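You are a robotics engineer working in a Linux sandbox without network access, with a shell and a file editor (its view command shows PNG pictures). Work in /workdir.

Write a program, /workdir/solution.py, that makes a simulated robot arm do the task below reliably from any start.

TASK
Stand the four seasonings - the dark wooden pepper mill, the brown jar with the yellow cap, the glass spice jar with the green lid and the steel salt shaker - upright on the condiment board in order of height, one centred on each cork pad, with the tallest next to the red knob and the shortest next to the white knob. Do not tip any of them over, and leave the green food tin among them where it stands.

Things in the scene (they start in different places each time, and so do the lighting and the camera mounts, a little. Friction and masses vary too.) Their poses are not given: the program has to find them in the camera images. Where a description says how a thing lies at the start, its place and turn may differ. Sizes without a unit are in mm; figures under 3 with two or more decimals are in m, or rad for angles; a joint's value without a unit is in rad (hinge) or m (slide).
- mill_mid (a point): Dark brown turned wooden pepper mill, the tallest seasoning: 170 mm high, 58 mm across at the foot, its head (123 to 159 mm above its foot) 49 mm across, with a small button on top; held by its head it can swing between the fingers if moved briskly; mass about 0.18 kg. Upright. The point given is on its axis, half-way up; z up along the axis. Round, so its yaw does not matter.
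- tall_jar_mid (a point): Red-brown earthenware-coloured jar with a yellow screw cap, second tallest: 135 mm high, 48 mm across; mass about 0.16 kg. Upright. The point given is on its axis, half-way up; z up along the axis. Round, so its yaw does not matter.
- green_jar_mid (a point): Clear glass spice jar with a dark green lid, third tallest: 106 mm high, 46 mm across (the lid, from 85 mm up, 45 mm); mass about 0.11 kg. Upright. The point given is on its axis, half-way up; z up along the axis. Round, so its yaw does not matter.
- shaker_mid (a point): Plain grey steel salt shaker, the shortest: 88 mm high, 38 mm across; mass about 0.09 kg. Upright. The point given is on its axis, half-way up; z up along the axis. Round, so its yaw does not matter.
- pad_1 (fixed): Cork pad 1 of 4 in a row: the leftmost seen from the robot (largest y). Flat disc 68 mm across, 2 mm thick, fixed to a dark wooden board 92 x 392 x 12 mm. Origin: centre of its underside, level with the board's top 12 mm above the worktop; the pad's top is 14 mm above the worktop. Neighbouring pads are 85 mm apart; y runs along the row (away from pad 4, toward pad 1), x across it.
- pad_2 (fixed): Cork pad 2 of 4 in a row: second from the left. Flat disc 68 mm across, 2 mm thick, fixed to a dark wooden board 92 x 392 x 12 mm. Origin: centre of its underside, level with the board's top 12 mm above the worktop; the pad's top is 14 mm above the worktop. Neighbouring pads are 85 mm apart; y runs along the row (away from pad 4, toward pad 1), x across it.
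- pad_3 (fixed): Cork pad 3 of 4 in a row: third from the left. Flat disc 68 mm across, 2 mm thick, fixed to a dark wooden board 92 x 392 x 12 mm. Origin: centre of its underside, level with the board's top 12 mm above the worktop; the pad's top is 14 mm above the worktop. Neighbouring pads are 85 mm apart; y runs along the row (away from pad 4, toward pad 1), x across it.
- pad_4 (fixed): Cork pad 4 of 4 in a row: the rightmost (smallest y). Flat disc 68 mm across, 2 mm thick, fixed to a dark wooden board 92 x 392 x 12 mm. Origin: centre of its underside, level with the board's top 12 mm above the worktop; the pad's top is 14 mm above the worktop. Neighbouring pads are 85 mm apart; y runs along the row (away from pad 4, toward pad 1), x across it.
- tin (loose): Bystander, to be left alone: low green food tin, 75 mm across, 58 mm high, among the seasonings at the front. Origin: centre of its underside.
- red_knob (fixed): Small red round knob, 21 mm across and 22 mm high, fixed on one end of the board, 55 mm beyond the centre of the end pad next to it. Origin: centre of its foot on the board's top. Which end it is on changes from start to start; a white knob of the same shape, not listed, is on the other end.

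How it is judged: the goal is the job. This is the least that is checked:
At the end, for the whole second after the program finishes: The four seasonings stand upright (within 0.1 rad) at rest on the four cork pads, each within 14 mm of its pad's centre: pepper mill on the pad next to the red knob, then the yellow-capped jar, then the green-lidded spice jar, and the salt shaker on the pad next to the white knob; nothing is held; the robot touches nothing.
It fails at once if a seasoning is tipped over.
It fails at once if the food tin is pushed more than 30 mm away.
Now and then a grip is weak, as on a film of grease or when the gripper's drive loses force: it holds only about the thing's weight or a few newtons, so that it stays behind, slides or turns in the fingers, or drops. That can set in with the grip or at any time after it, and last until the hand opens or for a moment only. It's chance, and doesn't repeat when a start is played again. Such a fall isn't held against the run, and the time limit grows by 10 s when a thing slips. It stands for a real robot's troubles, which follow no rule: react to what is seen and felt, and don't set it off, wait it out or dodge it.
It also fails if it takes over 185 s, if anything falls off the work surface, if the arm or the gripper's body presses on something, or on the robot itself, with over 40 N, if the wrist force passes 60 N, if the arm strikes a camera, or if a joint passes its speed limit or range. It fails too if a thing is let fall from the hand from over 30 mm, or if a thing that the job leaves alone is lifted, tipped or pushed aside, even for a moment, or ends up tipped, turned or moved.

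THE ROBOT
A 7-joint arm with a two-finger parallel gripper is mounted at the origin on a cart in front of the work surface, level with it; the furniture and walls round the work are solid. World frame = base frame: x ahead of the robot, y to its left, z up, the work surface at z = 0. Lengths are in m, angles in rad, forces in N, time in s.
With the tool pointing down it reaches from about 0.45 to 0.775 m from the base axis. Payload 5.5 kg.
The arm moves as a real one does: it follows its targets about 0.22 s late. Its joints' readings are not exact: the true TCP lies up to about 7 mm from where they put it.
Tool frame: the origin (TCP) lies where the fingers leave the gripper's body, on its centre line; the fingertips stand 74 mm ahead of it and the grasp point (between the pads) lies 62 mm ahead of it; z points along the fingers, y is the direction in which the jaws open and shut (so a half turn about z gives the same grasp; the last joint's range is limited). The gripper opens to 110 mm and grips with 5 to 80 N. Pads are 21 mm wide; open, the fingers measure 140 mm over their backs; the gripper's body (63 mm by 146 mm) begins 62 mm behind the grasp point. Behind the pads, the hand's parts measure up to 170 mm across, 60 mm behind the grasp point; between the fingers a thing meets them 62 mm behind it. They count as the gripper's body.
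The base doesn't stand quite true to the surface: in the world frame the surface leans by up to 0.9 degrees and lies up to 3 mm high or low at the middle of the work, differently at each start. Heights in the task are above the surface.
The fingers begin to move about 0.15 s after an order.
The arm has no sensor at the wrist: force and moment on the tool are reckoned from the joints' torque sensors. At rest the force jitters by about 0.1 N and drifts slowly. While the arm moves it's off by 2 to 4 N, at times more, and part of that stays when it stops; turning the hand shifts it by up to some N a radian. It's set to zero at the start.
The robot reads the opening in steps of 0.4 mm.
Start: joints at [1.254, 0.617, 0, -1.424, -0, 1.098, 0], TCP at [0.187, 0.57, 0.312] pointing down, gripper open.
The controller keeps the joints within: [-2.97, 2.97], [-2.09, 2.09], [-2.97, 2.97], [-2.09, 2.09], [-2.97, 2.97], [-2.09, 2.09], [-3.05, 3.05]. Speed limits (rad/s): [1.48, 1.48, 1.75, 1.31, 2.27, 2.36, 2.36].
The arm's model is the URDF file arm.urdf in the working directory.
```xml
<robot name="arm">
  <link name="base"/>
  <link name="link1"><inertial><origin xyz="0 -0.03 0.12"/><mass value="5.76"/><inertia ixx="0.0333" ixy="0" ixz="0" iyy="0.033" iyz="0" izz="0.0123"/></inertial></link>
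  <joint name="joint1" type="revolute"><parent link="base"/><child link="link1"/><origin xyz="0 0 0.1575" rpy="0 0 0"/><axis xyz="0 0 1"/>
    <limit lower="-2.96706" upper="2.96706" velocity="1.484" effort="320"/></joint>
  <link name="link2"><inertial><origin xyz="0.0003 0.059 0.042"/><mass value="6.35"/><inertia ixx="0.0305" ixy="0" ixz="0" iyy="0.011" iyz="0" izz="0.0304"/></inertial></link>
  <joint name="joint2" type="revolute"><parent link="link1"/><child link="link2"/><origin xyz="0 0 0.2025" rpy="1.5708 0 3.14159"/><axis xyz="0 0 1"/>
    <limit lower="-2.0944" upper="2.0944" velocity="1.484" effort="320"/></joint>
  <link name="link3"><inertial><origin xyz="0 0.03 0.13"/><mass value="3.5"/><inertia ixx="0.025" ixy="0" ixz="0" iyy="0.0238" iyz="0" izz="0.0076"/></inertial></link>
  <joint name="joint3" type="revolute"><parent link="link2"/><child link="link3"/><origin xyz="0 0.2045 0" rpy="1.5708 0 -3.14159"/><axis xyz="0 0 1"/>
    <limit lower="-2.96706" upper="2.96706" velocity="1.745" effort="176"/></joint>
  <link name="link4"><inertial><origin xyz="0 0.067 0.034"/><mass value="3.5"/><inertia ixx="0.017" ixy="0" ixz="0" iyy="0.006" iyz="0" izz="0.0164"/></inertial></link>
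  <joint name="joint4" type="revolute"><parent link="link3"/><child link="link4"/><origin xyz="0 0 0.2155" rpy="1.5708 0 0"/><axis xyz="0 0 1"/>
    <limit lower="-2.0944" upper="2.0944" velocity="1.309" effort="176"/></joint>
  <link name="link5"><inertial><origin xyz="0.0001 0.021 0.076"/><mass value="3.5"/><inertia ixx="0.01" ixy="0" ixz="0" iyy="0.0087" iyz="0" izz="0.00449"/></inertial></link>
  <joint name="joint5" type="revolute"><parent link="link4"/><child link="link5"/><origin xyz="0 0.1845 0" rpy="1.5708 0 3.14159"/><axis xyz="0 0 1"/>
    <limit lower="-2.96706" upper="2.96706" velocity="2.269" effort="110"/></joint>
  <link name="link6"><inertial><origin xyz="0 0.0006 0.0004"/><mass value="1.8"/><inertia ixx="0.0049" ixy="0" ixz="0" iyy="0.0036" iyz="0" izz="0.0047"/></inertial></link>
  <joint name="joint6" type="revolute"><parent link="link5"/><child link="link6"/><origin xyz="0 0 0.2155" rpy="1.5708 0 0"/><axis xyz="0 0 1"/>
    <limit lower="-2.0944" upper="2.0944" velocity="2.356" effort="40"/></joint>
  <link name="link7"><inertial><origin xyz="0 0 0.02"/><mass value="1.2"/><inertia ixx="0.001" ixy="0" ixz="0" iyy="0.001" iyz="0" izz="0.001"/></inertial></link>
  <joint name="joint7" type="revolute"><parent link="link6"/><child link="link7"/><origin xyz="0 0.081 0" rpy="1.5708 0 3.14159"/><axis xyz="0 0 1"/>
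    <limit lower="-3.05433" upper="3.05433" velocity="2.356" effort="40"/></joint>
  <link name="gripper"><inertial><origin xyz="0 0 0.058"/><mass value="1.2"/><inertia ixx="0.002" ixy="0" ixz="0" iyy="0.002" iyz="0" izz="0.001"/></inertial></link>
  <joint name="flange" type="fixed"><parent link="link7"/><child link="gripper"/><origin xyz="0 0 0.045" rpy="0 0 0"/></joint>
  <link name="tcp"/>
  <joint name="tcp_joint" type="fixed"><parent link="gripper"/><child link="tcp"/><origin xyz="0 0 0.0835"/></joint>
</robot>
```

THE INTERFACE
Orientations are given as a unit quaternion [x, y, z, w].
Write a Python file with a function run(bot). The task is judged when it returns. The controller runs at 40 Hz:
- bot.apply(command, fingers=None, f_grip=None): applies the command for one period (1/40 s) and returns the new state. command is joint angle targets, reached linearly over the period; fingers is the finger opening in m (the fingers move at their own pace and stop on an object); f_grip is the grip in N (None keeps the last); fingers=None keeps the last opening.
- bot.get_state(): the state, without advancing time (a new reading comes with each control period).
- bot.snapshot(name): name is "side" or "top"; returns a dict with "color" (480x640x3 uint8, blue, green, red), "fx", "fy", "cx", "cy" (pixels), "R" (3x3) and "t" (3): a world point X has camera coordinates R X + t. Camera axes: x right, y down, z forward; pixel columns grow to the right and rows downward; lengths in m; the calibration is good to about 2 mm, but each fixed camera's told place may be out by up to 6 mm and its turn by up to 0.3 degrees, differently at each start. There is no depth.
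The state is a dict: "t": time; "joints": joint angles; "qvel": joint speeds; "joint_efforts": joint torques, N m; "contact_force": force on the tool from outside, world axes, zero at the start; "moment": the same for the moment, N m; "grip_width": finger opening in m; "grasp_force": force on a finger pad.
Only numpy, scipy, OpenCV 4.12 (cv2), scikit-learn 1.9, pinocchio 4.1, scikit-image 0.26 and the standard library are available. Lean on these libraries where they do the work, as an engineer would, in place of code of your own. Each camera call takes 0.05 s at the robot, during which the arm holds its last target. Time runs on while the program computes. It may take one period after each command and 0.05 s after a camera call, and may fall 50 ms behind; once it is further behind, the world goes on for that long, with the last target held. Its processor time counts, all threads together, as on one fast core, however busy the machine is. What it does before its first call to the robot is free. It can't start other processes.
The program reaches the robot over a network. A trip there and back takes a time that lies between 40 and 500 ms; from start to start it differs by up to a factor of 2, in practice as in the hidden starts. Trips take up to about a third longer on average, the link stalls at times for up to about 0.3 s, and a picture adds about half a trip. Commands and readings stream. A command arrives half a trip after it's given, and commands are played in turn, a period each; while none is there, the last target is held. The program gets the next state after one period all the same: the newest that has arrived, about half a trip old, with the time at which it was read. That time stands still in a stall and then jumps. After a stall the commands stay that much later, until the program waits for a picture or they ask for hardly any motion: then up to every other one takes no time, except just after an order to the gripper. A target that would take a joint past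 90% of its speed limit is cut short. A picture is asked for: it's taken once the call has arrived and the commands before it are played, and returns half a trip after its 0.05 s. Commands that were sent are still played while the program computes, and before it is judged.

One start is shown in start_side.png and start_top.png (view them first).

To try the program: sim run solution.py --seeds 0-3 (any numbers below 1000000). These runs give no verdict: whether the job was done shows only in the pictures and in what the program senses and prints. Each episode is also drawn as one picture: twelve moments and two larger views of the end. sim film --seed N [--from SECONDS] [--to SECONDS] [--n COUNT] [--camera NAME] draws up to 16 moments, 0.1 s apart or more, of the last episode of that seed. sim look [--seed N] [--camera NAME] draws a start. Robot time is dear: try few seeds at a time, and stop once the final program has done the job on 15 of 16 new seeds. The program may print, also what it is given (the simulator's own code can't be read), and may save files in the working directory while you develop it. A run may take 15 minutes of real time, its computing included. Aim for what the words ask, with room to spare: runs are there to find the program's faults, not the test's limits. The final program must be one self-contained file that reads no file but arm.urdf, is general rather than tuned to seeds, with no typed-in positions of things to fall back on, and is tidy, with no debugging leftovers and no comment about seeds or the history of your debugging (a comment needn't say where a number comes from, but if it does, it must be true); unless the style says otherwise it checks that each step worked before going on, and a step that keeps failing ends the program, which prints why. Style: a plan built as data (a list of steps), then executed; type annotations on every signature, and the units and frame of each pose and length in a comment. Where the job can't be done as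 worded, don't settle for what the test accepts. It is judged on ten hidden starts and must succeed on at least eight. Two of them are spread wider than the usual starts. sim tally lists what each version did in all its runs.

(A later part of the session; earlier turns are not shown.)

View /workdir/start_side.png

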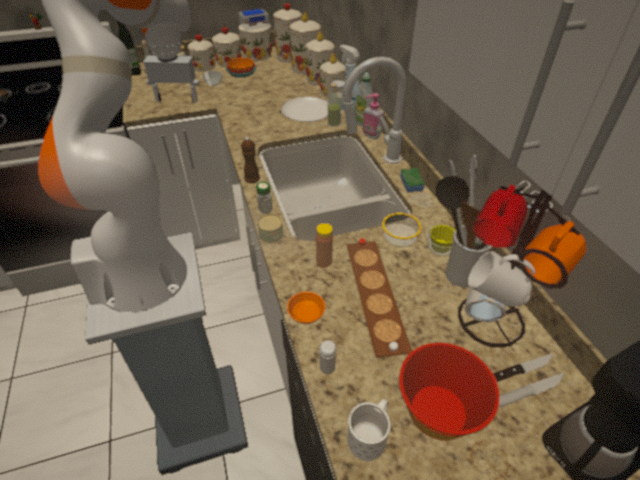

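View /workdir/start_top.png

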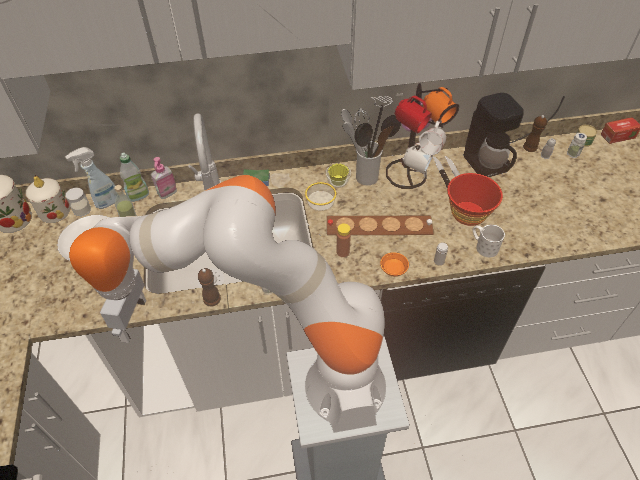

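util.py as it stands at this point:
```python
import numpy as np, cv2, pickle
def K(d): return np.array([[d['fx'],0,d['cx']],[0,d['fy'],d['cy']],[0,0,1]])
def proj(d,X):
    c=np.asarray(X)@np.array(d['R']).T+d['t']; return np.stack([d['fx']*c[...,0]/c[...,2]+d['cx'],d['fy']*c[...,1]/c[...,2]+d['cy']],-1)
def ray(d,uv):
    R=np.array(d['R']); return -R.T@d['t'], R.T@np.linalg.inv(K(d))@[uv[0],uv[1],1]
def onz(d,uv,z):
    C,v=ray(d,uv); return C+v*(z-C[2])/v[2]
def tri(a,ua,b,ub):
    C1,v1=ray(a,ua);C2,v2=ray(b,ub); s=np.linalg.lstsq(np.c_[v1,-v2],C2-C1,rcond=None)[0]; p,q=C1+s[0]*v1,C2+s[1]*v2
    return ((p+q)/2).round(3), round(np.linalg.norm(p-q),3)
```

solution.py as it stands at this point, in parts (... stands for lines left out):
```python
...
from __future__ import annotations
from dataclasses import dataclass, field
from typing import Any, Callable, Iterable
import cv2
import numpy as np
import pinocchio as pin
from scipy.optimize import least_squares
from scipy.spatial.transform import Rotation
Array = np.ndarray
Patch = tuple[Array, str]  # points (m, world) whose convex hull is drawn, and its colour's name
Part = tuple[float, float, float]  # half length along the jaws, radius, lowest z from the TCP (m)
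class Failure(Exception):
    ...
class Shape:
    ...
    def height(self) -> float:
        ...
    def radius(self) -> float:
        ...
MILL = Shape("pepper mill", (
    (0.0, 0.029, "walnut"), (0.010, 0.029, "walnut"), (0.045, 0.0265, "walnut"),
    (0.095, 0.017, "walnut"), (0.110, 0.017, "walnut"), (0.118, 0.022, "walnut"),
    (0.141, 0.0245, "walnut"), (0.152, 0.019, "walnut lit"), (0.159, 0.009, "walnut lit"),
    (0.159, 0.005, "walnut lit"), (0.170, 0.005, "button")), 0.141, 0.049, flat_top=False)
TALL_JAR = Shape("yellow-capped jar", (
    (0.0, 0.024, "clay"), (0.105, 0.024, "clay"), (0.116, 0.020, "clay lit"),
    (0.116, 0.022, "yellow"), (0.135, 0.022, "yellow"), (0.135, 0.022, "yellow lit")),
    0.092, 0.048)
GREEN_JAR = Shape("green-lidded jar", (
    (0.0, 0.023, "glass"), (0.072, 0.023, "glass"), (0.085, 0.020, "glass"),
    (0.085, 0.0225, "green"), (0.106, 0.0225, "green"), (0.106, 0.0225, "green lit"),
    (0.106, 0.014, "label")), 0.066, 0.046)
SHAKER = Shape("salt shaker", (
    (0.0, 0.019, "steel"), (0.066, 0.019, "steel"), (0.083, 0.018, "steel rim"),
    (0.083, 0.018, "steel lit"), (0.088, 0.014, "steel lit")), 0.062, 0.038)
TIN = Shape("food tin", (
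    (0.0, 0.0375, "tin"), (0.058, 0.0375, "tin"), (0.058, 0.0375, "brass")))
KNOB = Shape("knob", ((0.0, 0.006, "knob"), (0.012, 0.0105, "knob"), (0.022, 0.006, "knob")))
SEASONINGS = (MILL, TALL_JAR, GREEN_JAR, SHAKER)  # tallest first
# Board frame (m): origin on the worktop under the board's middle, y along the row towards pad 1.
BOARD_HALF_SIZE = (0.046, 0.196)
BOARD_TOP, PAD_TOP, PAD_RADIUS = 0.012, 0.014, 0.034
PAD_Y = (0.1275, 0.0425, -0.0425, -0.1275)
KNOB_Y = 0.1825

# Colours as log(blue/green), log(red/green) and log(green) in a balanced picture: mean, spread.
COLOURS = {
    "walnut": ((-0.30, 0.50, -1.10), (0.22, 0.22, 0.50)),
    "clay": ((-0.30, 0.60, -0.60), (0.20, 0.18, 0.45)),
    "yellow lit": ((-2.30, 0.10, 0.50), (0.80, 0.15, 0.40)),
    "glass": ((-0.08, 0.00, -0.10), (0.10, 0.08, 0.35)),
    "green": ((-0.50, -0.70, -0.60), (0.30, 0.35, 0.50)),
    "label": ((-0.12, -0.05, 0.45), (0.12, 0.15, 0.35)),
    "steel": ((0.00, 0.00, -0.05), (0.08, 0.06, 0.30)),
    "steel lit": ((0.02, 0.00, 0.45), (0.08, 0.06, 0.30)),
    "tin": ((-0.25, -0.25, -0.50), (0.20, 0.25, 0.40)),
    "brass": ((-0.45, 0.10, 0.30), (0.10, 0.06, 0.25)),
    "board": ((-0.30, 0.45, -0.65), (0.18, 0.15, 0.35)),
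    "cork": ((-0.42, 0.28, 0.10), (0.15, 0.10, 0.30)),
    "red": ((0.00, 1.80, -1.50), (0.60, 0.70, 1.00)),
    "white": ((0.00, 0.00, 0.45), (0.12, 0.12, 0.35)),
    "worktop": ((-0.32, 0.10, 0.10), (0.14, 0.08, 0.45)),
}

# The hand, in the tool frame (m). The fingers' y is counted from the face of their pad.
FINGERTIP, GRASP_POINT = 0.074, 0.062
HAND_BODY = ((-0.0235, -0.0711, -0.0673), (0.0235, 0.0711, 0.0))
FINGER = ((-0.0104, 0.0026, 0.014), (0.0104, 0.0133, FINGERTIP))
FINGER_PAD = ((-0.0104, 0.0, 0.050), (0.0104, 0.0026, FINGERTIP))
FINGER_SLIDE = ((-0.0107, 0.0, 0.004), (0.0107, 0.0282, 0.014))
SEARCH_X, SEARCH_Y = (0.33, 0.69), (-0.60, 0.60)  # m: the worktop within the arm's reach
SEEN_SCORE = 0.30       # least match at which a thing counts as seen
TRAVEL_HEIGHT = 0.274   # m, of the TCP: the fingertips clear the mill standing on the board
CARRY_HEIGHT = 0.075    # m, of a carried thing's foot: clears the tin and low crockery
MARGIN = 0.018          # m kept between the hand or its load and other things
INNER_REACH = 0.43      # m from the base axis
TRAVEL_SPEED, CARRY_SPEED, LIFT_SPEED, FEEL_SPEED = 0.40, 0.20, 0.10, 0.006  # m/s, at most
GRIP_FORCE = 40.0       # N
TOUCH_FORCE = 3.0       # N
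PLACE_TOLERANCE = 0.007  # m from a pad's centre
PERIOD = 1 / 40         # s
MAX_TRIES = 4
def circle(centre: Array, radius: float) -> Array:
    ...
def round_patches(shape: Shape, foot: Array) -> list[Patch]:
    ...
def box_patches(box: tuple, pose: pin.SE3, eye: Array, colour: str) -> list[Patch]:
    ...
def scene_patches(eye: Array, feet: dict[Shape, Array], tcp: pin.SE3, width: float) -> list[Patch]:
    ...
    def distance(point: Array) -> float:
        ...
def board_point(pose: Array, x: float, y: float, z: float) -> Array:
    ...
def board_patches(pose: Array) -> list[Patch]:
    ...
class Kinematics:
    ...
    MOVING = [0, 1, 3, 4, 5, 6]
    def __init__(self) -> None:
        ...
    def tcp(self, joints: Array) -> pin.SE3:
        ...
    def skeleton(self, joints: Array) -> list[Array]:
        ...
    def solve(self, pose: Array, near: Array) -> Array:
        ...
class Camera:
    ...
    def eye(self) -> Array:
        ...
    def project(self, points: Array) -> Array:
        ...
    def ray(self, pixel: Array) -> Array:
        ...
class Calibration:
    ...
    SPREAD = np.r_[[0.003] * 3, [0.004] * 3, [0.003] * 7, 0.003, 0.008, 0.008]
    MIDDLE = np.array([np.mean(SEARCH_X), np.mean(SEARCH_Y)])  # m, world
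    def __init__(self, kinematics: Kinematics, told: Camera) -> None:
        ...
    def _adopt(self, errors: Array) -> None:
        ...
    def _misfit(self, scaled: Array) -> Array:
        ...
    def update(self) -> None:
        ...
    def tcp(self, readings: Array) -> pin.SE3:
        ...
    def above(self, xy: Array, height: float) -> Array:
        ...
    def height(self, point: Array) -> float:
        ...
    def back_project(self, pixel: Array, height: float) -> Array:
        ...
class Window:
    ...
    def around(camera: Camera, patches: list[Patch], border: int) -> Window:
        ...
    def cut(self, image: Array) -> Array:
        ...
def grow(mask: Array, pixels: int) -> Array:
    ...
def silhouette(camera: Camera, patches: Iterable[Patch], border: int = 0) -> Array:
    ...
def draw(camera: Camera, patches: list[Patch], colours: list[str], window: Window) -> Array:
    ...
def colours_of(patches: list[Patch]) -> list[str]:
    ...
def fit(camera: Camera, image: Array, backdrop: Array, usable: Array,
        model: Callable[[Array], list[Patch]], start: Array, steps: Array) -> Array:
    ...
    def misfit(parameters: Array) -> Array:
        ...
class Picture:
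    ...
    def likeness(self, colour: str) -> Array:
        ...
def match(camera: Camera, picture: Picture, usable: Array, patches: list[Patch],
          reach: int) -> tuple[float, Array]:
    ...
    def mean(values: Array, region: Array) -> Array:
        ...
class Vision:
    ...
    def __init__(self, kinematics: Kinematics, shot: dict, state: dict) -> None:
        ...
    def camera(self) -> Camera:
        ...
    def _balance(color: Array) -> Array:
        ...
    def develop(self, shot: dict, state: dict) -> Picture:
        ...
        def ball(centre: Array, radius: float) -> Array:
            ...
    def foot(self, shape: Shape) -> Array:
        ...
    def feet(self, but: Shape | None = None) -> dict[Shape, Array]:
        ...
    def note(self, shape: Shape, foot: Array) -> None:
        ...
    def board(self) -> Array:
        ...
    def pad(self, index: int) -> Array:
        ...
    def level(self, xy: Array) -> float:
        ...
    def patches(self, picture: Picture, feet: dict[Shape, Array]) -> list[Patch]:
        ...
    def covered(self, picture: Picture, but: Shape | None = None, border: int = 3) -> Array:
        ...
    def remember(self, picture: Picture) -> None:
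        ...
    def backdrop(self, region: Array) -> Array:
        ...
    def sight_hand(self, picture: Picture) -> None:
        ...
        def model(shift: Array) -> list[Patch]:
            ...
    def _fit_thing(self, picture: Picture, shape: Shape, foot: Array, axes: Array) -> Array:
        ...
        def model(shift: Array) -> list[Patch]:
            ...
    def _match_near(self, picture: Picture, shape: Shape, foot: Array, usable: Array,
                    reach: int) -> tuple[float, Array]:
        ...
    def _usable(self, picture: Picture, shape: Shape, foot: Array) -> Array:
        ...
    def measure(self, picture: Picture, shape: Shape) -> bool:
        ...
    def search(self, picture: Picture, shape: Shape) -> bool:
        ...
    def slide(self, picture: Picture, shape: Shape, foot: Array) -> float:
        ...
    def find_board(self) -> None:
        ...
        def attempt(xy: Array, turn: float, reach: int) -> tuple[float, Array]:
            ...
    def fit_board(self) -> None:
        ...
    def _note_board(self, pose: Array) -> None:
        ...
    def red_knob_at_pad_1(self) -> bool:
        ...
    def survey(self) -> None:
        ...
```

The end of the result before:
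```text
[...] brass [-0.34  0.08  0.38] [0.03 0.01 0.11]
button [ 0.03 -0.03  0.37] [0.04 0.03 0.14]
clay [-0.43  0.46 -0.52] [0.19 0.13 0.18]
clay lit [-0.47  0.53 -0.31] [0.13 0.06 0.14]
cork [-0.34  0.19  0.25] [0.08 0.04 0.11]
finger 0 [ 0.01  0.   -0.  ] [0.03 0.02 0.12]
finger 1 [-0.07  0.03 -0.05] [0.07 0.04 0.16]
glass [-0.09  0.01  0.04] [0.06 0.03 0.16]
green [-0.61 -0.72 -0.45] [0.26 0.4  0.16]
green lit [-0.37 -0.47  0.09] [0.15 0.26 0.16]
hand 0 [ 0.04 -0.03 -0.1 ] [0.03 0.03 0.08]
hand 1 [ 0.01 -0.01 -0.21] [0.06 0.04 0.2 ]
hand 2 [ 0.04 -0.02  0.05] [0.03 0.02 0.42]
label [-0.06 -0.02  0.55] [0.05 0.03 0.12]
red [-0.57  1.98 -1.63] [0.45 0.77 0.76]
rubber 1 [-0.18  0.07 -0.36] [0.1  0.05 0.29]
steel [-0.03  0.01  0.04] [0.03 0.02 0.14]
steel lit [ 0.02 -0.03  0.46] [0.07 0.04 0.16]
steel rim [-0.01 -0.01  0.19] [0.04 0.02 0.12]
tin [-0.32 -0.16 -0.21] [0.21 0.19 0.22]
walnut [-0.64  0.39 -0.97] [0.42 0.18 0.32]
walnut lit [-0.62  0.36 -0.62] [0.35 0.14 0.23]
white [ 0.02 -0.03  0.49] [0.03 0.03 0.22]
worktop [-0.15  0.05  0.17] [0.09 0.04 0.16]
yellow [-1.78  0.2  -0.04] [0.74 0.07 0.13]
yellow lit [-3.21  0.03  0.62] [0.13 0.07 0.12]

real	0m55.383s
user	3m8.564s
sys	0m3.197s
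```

```bash
cd /workdir; python - <<'E'
import re
s=open('solution.py').read()
a=s.index('COLOURS = {');b=s.index('}',a)
s=s[:a]+'''COLOURS = {
    "walnut": ((-0.60, 0.39, -0.97), (0.45, 0.18, 0.32)),
    "clay": ((-0.43, 0.46, -0.52), (0.20, 0.13, 0.22)),
    "yellow lit": ((-3.00, 0.03, 0.62), (0.80, 0.10, 0.20)),
    "glass": ((-0.09, 0.01, 0.04), (0.07, 0.04, 0.17)),
    "green": ((-0.55, -0.70, -0.40), (0.30, 0.38, 0.25)),
    "label": ((-0.06, -0.02, 0.55), (0.07, 0.06, 0.13)),
    "steel": ((-0.02, 0.00, 0.04), (0.04, 0.025, 0.16)),
    "steel lit": ((0.02, -0.02, 0.46), (0.04, 0.025, 0.16)),
    "tin": ((-0.30, -0.20, -0.25), (0.21, 0.15, 0.22)),
    "brass": ((-0.34, 0.08, 0.38), (0.05, 0.03, 0.12)),
    "board": ((-0.38, 0.35, -0.45), (0.15, 0.10, 0.20)),
    "cork": ((-0.34, 0.19, 0.25), (0.09, 0.05, 0.14)),
    "red": ((-0.50, 1.90, -1.50), (0.60, 0.75, 0.90)),
    "white": ((0.02, -0.02, 0.49), (0.06, 0.05, 0.25)),
    "worktop": ((-0.17, 0.06, 0.17), (0.09, 0.04, 0.20)),
'''+s[b:]
open('solution.py','w').write(s)
E
time python vtest.py | cut -d' ' -f1,10- | sed 's/ r0\.[0-9]*//g'
```

View /workdir/pics/a.png

```text
100 -0.26 -0.11] | pep 0.76/0.13 (0.41 -0.47) | yel 0.60/0.08 (0.44 -0.12) | gre 0.21/0.00 -- UNSEEN -- | sal 0.26/0.00 -- UNSEEN -- | foo 0.10/0.00 -- UNSEEN --
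101 -0.26 -0.22] | pep 0.66/0.20 (0.40 0.35) | yel 0.75/0.10 (0.40 -0.37) | gre 0.18/0.16 (0.39 0.21) | sal 0.47/0.33 (0.42 -0.13) | foo 0.33/0.07 (0.39 0.06)
102 -0.27 -0.07] | pep 0.32/0.09 (0.41 0.21) | yel 0.66/0.08 (0.38 0.31) | gre 0.54/0.18 (0.44 -0.10) | sal 0.51/0.35 (0.40 -0.35) | foo 0.42/0.11 (0.39 0.06)
103 -0.2   0.02] | pep 0.74/0.14 (0.46 -0.06) | yel 0.52/0.08 (0.39 0.27) | gre 0.61/0.15 (0.49 -0.43) | sal 0.40/0.37 (0.47 -0.58) | foo 0.40/0.07 (0.39 0.07)
104 -0.24 -0.21] | pep 0.78/0.20 (0.47 -0.05) | yel 0.78/0.10 (0.44 -0.30) | gre 0.71/0.13 (0.39 0.17) | sal 0.82/0.41 (0.38 0.29) | foo 0.54/0.13 (0.39 0.06)
105 -0.18 -0.05] | pep 0.74/0.17 (0.39 0.26) | yel 0.70/0.09 (0.44 -0.08) | gre 0.36/0.22 (0.39 0.35) | sal 0.44/0.38 (0.51 -0.44) | foo 0.33/0.07 (0.39 0.06)
106  -0.21  0.04] | pep 0.51/0.19 (0.41 0.20) | yel 0.70/0.07 (0.46 -0.18) | gre 0.32/0.13 (0.44 -0.29) | sal 0.41/0.32 (0.39 0.38) | foo 0.11/0.00 -- UNSEEN --
107 -0.22  0.09] | pep 0.75/0.13 (0.39 0.31) | yel 0.79/0.08 (0.39 -0.35) | gre 0.16/0.24 (0.38 0.19) | sal 0.44/0.38 (0.41 -0.13) | foo 0.21/0.00 -- UNSEEN --
108 0.55 -0.28 -0.19] | pep 0.74/0.18 (0.46 -0.06) | yel 0.79/0.11 (0.39 -0.36) | gre 0.52/0.14 (0.41 0.20) | sal 0.62/0.39 (0.39 0.38) | foo 0.31/0.13 (0.38 0.07)
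109 -0.19 -0.09] | pep 0.74/0.25 (0.38 0.17) | yel 0.74/0.09 (0.46 -0.49) | gre 0.37/0.19 (0.39 0.41) | sal 0.51/0.37 (0.44 -0.12) | foo 0.33/0.06 (0.39 0.06)
110 -0.27 -0.25] | pep 0.79/0.22 (0.50 -0.18) | yel 0.77/0.10 (0.39 0.27) | gre 0.46/0.16 (0.40 0.17) | sal 0.64/0.44 (0.41 -0.35) | foo 0.26/0.00 -- UNSEEN --
111 0.5  -0.33 -0.16] | pep 0.55/0.35 (0.40 0.45) | yel 0.51/0.08 (0.45 -0.05) | gre 0.18/0.00 -- UNSEEN -- | sal 0.50/0.26 (0.39 -0.34) | foo 0.11/0.00 -- UNSEEN --
112 -0.19 -0.15] | pep 0.72/0.30 (0.39 0.24) | yel 0.69/0.09 (0.43 -0.49) | gre 0.23/0.00 -- UNSEEN -- | sal 0.37/0.35 (0.45 -0.01) | foo 0.17/0.00 -- UNSEEN --
113 -0.3  -0.25] | pep 0.73/0.19 (0.39 0.31) | yel 0.73/0.10 (0.45 -0.07) | gre 0.64/0.16 (0.39 -0.47) | sal 0.39/0.39 (0.39 0.23) | foo 0.44/0.06 (0.39 0.06)
114 0.62 -0.22  0.07] | pep 0.74/0.13 (0.49 -0.49) | yel 0.48/0.08 (0.40 0.31) | gre 0.38/0.20 (0.52 -0.19) | sal 0.31/0.30 (0.47 -0.57) | foo 0.18/0.00 -- UNSEEN --
115 -0.22 -0.11] | pep 0.43/0.17 (0.40 0.29) | yel 0.68/0.08 (0.51 -0.07) | gre 0.33/0.20 (0.41 0.12) | sal 0.34/0.32 (0.51 -0.47) | foo 0.26/0.00 -- UNSEEN --
116 0.53 -0.18  0.04] | pep 0.72/0.24 (0.39 0.30) | yel 0.79/0.10 (0.43 -0.10) | gre 0.33/0.23 (0.45 -0.45) | sal 0.32/0.32 (0.38 0.21) | foo 0.17/0.00 -- UNSEEN --
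117 -0.22 -0.03] | pep 0.67/0.17 (0.46 -0.12) | yel 0.23/0.09 (0.39 0.21) | gre 0.39/0.09 (0.40 0.35) | sal 0.74/0.34 (0.40 -0.42) | foo 0.41/0.09 (0.38 0.07)
118 -0.18 -0.11] | pep 0.48/0.13 (0.40 0.29) | yel 0.68/0.09 (0.38 -0.45) | gre 0.22/0.00 -- UNSEEN -- | sal 0.46/0.38 (0.44 -0.12) | foo 0.29/0.00 -- UNSEEN --
119 -0.29 -0.2 ] | pep 0.71/0.20 (0.47 -0.33) | yel 0.74/0.10 (0.39 0.28) | gre 0.60/0.16 (0.51 -0.11) | sal 0.38/0.35 (0.47 -0.58) | foo 0.42/0.07 (0.39 0.07)
120 -0.26 -0.06] | pep 0.69/0.13 (0.41 -0.09) | yel 0.65/0.09 (0.39 0.32) | gre 0.58/0.18 (0.45 -0.30) | sal 0.36/0.34 (0.47 -0.58) | foo 0.33/0.07 (0.38 0.06)
121 -0.26  0.01] | pep 0.77/0.23 (0.40 0.19) | yel 0.67/0.09 (0.43 -0.04) | gre 0.62/0.14 (0.45 -0.44) | sal 0.40/0.25 (0.47 -0.58) | foo 0.50/0.10 (0.39 0.07)
122 -0.27 -0.2 ] | pep 0.61/0.21 (0.41 0.33) | yel 0.12/0.09 (0.39 0.20) | gre 0.39/0.23 (0.43 -0.06) | sal 0.31/0.29 (0.47 -0.57) | foo 0.19/0.00 -- UNSEEN --
123 -0.27 -0.34] | pep 0.73/0.19 (0.40 0.38) | yel 0.75/0.09 (0.39 0.17) | gre 0.68/0.18 (0.39 -0.35) | sal 0.60/0.45 (0.42 -0.06) | foo 0.42/0.14 (0.38 0.07)
124 0.55 -0.24 -0.03] | pep 0.76/0.11 (0.39 0.33) | yel 0.81/0.06 (0.41 0.20) | gre 0.55/0.19 (0.43 -0.12) | sal 0.44/0.37 (0.45 -0.37) | foo 0.29/0.00 -- UNSEEN --
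125 -0.25 -0.07] | pep 0.72/0.14 (0.39 0.26) | yel 0.55/0.07 (0.46 -0.40) | gre 0.25/0.00 -- UNSEEN -- | sal 0.26/0.00 -- UNSEEN -- | foo 0.08/0.00 -- UNSEEN --
126 -0.18  0.05] | pep 0.71/0.09 (0.40 0.19) | yel 0.73/0.08 (0.41 -0.09) | gre 0.57/0.17 (0.52 -0.45) | sal 0.51/0.39 (0.38 0.45) | foo 0.26/0.00 -- UNSEEN --
127 -0.24  0.  ] | pep 0.79/0.20 (0.44 -0.47) | yel 0.69/0.08 (0.39 0.42) | gre 0.58/0.12 (0.45 -0.07) | sal 0.70/0.43 (0.39 0.23) | foo 0.34/0.06 (0.40 0.07)
128 0.56 -0.26 -0.29] | pep 0.70/0.25 (0.44 -0.15) | yel 0.65/0.10 (0.38 0.19) | gre 0.57/0.17 (0.39 0.40) | sal 0.62/0.39 (0.40 -0.45) | foo 0.48/0.13 (0.38 0.07)
129 -0.21  0.01] | pep 0.41/0.10 (0.40 0.18) | yel 0.61/0.08 (0.40 0.39) | gre 0.55/0.14 (0.43 -0.08) | sal 0.62/0.39 (0.41 -0.37) | foo 0.38/0.09 (0.38 0.07)
130 -0.28 -0.11] | pep 0.76/0.20 (0.49 -0.10) | yel 0.54/0.10 (0.39 0.29) | gre 0.66/0.13 (0.44 -0.37) | sal 0.41/0.26 (0.47 -0.59) | foo 0.39/0.08 (0.40 0.07)
131 -0.3  -0.37] | pep 0.69/0.27 (0.49 -0.18) | yel 0.66/0.09 (0.40 -0.34) | gre 0.49/0.17 (0.40 0.41) | sal 0.28/0.00 -- UNSEEN -- | foo 0.17/0.00 -- UNSEEN --
132 0.58 -0.21  0.04] | pep 0.80/0.24 (0.47 -0.35) | yel 0.75/0.07 (0.39 0.29) | gre 0.43/0.09 (0.41 0.16) | sal 0.46/0.34 (0.42 -0.09) | foo 0.19/0.00 -- UNSEEN --
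133  -0.25  0.05] | pep 0.75/0.19 (0.41 0.36) | yel 0.70/0.06 (0.43 -0.30) | gre 0.34/0.13 (0.40 0.17) | sal 0.42/0.36 (0.46 -0.11) | foo 0.18/0.00 -- UNSEEN --
134 0.51 -0.27 -0.21] | pep 0.73/0.28 (0.40 0.27) | yel 0.56/0.09 (0.40 0.38) | gre 0.21/0.00 -- UNSEEN -- | sal 0.32/0.31 (0.45 -0.04) | foo 0.14/0.00 -- UNSEEN --
135 -0.23 -0.01] | pep 0.74/0.18 (0.39 -0.36) | yel 0.68/0.09 (0.40 0.31) | gre 0.62/0.16 (0.43 -0.05) | sal 0.42/0.37 (0.46 -0.58) | foo 0.25/0.00 -- UNSEEN --
136 -0.25 -0.01] | pep 0.73/0.08 (0.39 0.22) | yel 0.69/0.07 (0.40 0.42) | gre 0.44/0.18 (0.48 -0.31) | sal 0.45/0.28 (0.49 -0.19) | foo 0.31/0.06 (0.39 0.06)
137 -0.2   0.08] | pep 0.27/0.00 -- UNSEEN -- | yel 0.54/0.06 (0.43 -0.13) | gre 0.23/0.00 -- UNSEEN -- | sal 0.29/0.00 -- UNSEEN -- | foo 0.11/0.00 -- UNSEEN --
138 -0.21  0.15] | pep 0.65/0.13 (0.41 0.32) | yel 0.62/0.08 (0.42 -0.10) | gre 0.14/0.14 (0.38 0.23) | sal 0.70/0.41 (0.44 -0.33) | foo 0.43/0.13 (0.39 0.07)
139  -0.21 -0.08] | pep 0.67/0.21 (0.40 0.28) | yel 0.46/0.10 (0.40 0.17) | gre 0.40/0.19 (0.49 -0.44) | sal 0.41/0.34 (0.45 -0.08) | foo 0.28/0.00 -- UNSEEN --
140 -0.3  -0.42] | pep 0.81/0.22 (0.39 0.33) | yel 0.68/0.10 (0.40 -0.28) | gre 0.61/0.14 (0.52 -0.04) | sal 0.53/0.43 (0.39 0.22) | foo 0.38/0.11 (0.39 0.06)
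141 -0.18 -0.11] | pep 0.75/0.32 (0.45 -0.46) | yel 0.61/0.11 (0.39 0.22) | gre 0.62/0.17 (0.39 0.40) | sal 0.69/0.37 (0.43 -0.09) | foo 0.38/0.14 (0.40 0.06)
142 -0.21 -0.06] | pep 0.40/0.10 (0.39 0.31) | yel 0.66/0.07 (0.44 -0.07) | gre 0.43/0.22 (0.42 -0.40) | sal 0.26/0.00 -- UNSEEN -- | foo 0.10/0.00 -- UNSEEN --
143 -0.18 -0.02] | pep 0.70/0.16 (0.39 0.32) | yel 0.67/0.09 (0.42 -0.03) | gre 0.53/0.13 (0.40 0.16) | sal 0.68/0.41 (0.51 -0.46) | foo 0.46/0.12 (0.40 0.06)
144 -0.21 -0.21] | pep 0.62/0.21 (0.40 0.34) | yel 0.69/0.10 (0.50 -0.48) | gre 0.17/0.22 (0.39 0.24) | sal 0.34/0.32 (0.46 -0.06) | foo 0.23/0.00 -- UNSEEN --
145 -0.29 -0.31] | pep 0.40/0.13 (0.41 0.32) | yel 0.63/0.07 (0.39 -0.43) | gre 0.22/0.00 -- UNSEEN -- | sal 0.41/0.30 (0.41 0.20) | foo 0.10/0.00 -- UNSEEN --
146 0.56 -0.23 -0.13] | pep 0.71/0.18 (0.39 0.33) | yel 0.70/0.09 (0.40 0.16) | gre 0.65/0.18 (0.46 -0.14) | sal 0.67/0.33 (0.39 -0.41) | foo 0.35/0.16 (0.38 0.06)
147 0.59 -0.22 -0.05] | pep 0.56/0.10 (0.48 -0.29) | yel 0.50/0.07 (0.39 0.27) | gre 0.21/0.00 -- UNSEEN -- | sal 0.42/0.32 (0.44 -0.07) | foo 0.24/0.00 -- UNSEEN --
0 -0.29 -0.17] | pep 0.74/0.19 (0.42 -0.39) | yel 0.74/0.10 (0.38 0.24) | gre 0.63/0.19 (0.49 -0.05) | sal 0.50/0.39 (0.38 0.36) | foo 0.49/0.13 (0.39 0.06)
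1 -0.19  0.04] | pep 0.75/0.31 (0.39 0.22) | yel 0.75/0.10 (0.45 -0.05) | gre 0.42/0.12 (0.41 0.39) | sal 0.48/0.37 (0.48 -0.42) | foo 0.34/0.09 (0.40 0.06)
2 -0.32 -0.34] | pep 0.78/0.15 (0.42 -0.08) | yel 0.70/0.09 (0.41 0.31) | gre 0.51/0.16 (0.40 0.41) | sal 0.40/0.40 (0.47 -0.57) | foo 0.18/0.00 -- UNSEEN --
3 -0.21 -0.05] | pep 0.72/0.08 (0.44 -0.08) | yel 0.68/0.08 (0.43 -0.36) | gre 0.59/0.19 (0.39 0.27) | sal 0.36/0.36 (0.40 0.20) | foo 0.42/0.12 (0.40 0.05)
4  -0.23 -0.07] | pep 0.60/0.12 (0.47 -0.48) | yel 0.61/0.08 (0.40 0.18) | gre 0.28/0.00 -- UNSEEN -- | sal 0.40/0.31 (0.43 -0.05) | foo 0.14/0.00 -- UNSEEN --
5 -0.26 -0.03] | pep 0.72/0.16 (0.45 -0.36) | yel 0.63/0.07 (0.39 0.30) | gre 0.22/0.00 -- UNSEEN -- | sal 0.30/0.00 -- UNSEEN -- | foo 0.08/0.00 -- UNSEEN --
6 -0.2   0.08] | pep 0.69/0.13 (0.41 0.43) | yel 0.73/0.08 (0.42 -0.10) | gre 0.61/0.16 (0.53 -0.22) | sal 0.52/0.39 (0.40 0.20) | foo 0.41/0.06 (0.40 0.08)
7 -0.18 -0.1 ] | pep 0.71/0.12 (0.43 -0.07) | yel 0.67/0.08 (0.39 0.18) | gre 0.57/0.20 (0.40 0.37) | sal 0.51/0.37 (0.44 -0.45) | foo 0.33/0.07 (0.38 0.07)
board
brass
button
clay
clay
cork
finger  -0.01] [0.04 0.03 0.12]
finger
glass
green
green 0.13]
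hand 0.08]
hand 0.21]
hand 0.42]
label
red
rubber
steel 0.12]
steel 0.12]
steel 0.12]
tin
walnut
walnut 0.14 0.24]
white
worktop
yellow
yellow 0.12]

real	0m56.114s
user	3m11.454s
sys	0m2.767s
```

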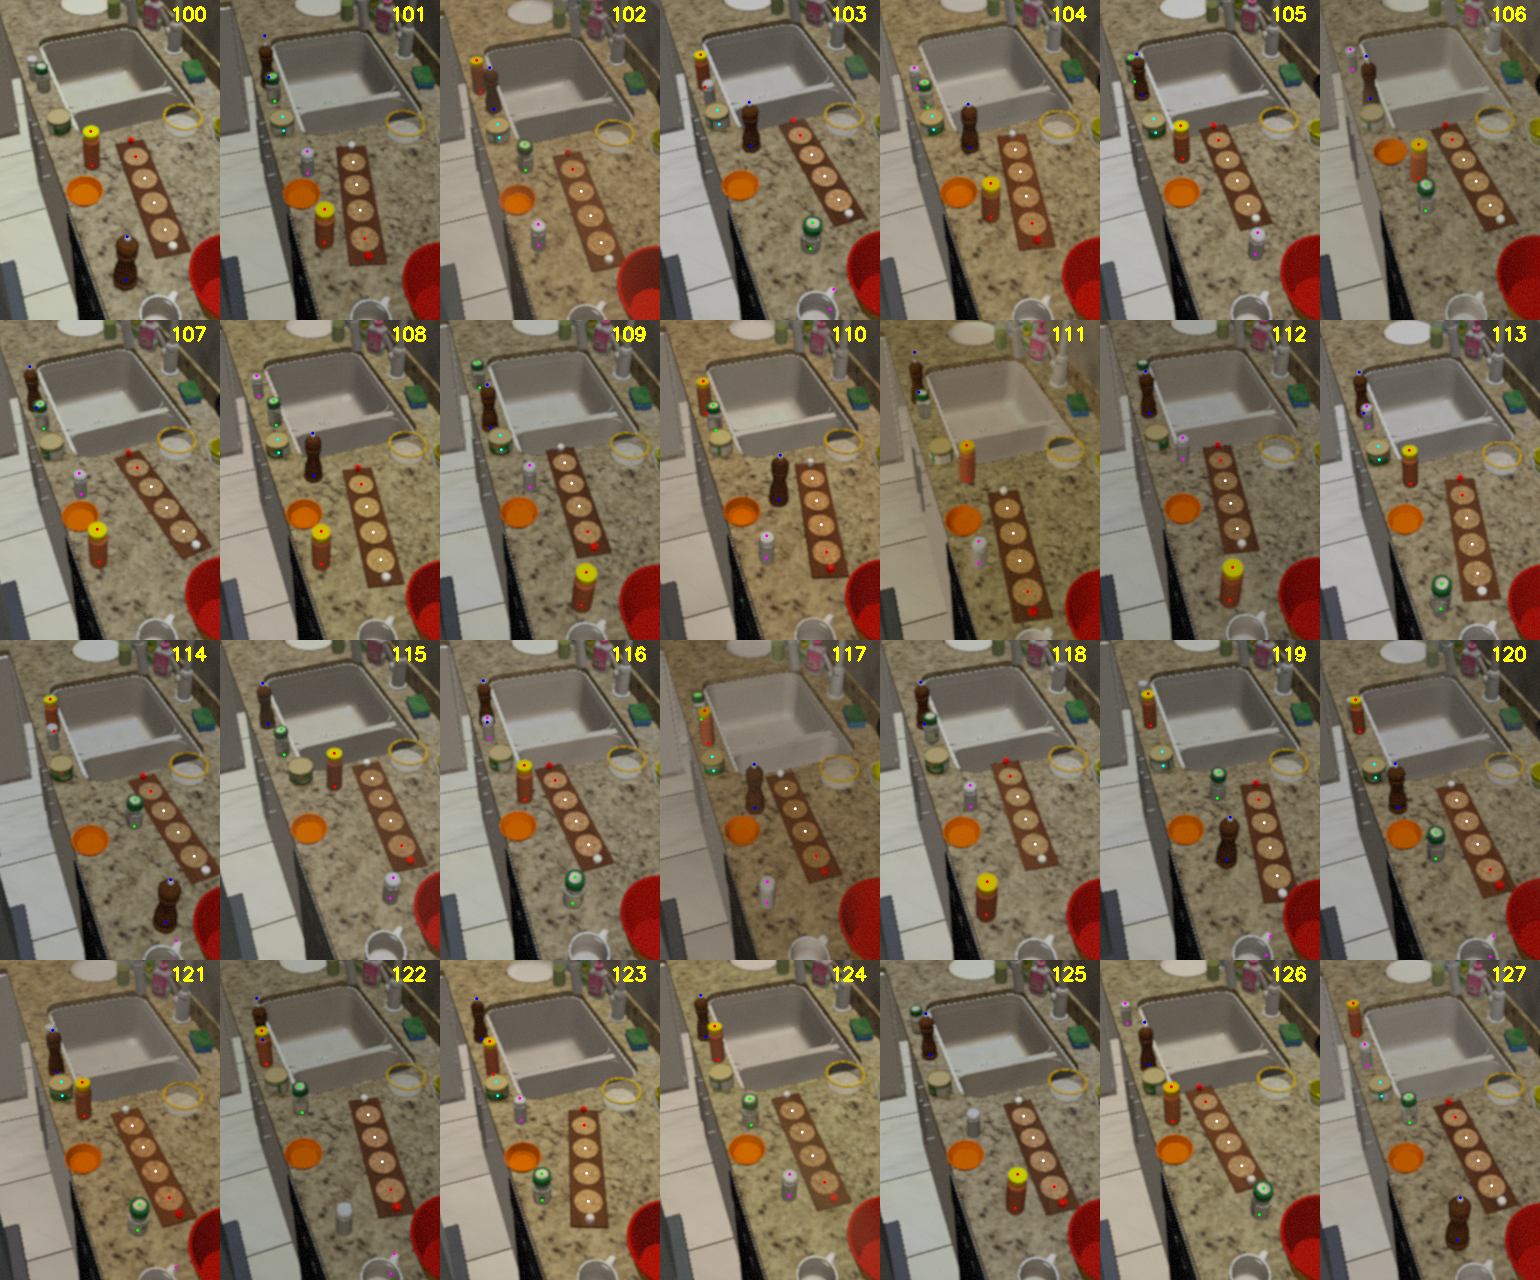

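```bash
cd /workdir; python - <<'E'
from util import *
import solution as S, vtest
det=pickle.load(open('data/det.pkl','rb'))
kin=S.Kinematics(); rows=[]
for k,d in vtest.L.items():
    v=S.Vision(kin,d,dict(joints=vtest.q0,grip_width=.11)); cam=v.camera; im=cv2.GaussianBlur(d['color'].astype(np.float32),(0,0),.7)
    th,ep=det[k]; v.end_pads=ep
    def ft(m): x=np.log(np.median(im[m],0)); return np.array([x[0]-x[1],x[2]-x[1],x[1]])
    sh,el,wr=kin.skeleton(vtest.q0)
    m=np.zeros((480,640),np.uint8)
    for a,b in ((np.array([0,0,.1]),sh),(sh,el)): cv2.line(m,tuple(cam.project(a).astype(int)),tuple(cam.project(b).astype(int)),1,25)
    arm=ft(m>0)
    hm=S.silhouette(cam,S.box_patches(S.HAND_BODY,kin.tcp(vtest.q0),cam.eye,'h')); hand=ft(~S.grow(~hm,4)&~v.first.arm)
    pt=S.board_patches(v.board()); w=ft(S.silhouette(cam,pt,14)&~S.silhouette(cam,pt,4))
    if 'salt shaker' not in th or th['salt shaker'][0][1]>385: continue
    v.things[S.SHAKER]=th['salt shaker']; f=v.foot(S.SHAKER)
    def at(p):
        u=cam.project(p).astype(int); m=np.zeros((480,640),bool); m[u[1]-1:u[1]+3,u[0]-1:u[0]+3]=1; return ft(m)
    top=at(f+[0,0,.088]); side=at(f+[0,-.019,.035])
    rows.append(np.r_[arm,hand,w,top,side,np.log(np.median(im[...,1]))])
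R=np.array(rows);np.set_printoptions(precision=3,suppress=True,linewidth=200)
print(R.mean(0));print(R.std(0))
for n,i in (('arm',0),('hand',3),('work',6)):
  for m,j in (('work',6),('top',9),('side',12)):
    x=R[:,j:j+3]-R[:,i:i+3]; print(m,'-',n,np.median(x,0),x.std(0),x.min(0),x.max(0))
print((R[:,[11,14,8]]-R[:,15:]).std(0))
E
```

```text
[-0.102  0.064  4.709 -0.054  0.026  4.398 -0.294  0.118  4.737 -0.035  0.004  5.111 -0.132  0.08   4.462  4.507]
[0.021 0.014 0.114 0.023 0.016 0.124 0.062 0.028 0.083 0.05  0.027 0.069 0.066 0.067 0.142 0.068]
work - arm [-0.196  0.047  0.001] [0.059 0.029 0.14 ] [-0.29  -0.008 -0.311] [-0.077  0.109  0.315]
top - arm [ 0.063 -0.068  0.368] [0.045 0.027 0.132] [-0.001 -0.117  0.093] [ 0.141 -0.009  0.658]
side - arm [-0.017  0.014 -0.267] [0.065 0.066 0.091] [-0.399 -0.169 -0.422] [ 0.01   0.39  -0.069]
work - hand [-0.249  0.082  0.384] [0.059 0.03  0.162] [-0.327  0.039 -0.15 ] [-0.13   0.144  0.572]
top - hand [ 0.02  -0.031  0.769] [0.046 0.028 0.157] [-0.053 -0.07   0.223] [0.1   0.031 0.951]
side - hand [-0.065  0.048  0.061] [0.067 0.066 0.078] [-0.468 -0.13  -0.188] [-0.034  0.43   0.325]
work - work [0. 0. 0.] [0. 0. 0.] [0. 0. 0.] [0. 0. 0.]
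top - work [ 0.258 -0.113  0.374] [0.02  0.01  0.026] [ 0.212 -0.161  0.312] [ 0.302 -0.101  0.428]
side - work [ 0.165 -0.03  -0.301] [0.077 0.069 0.174] [-0.155 -0.266 -0.664] [0.263 0.294 0.163]
[0.092 0.117 0.098]
```

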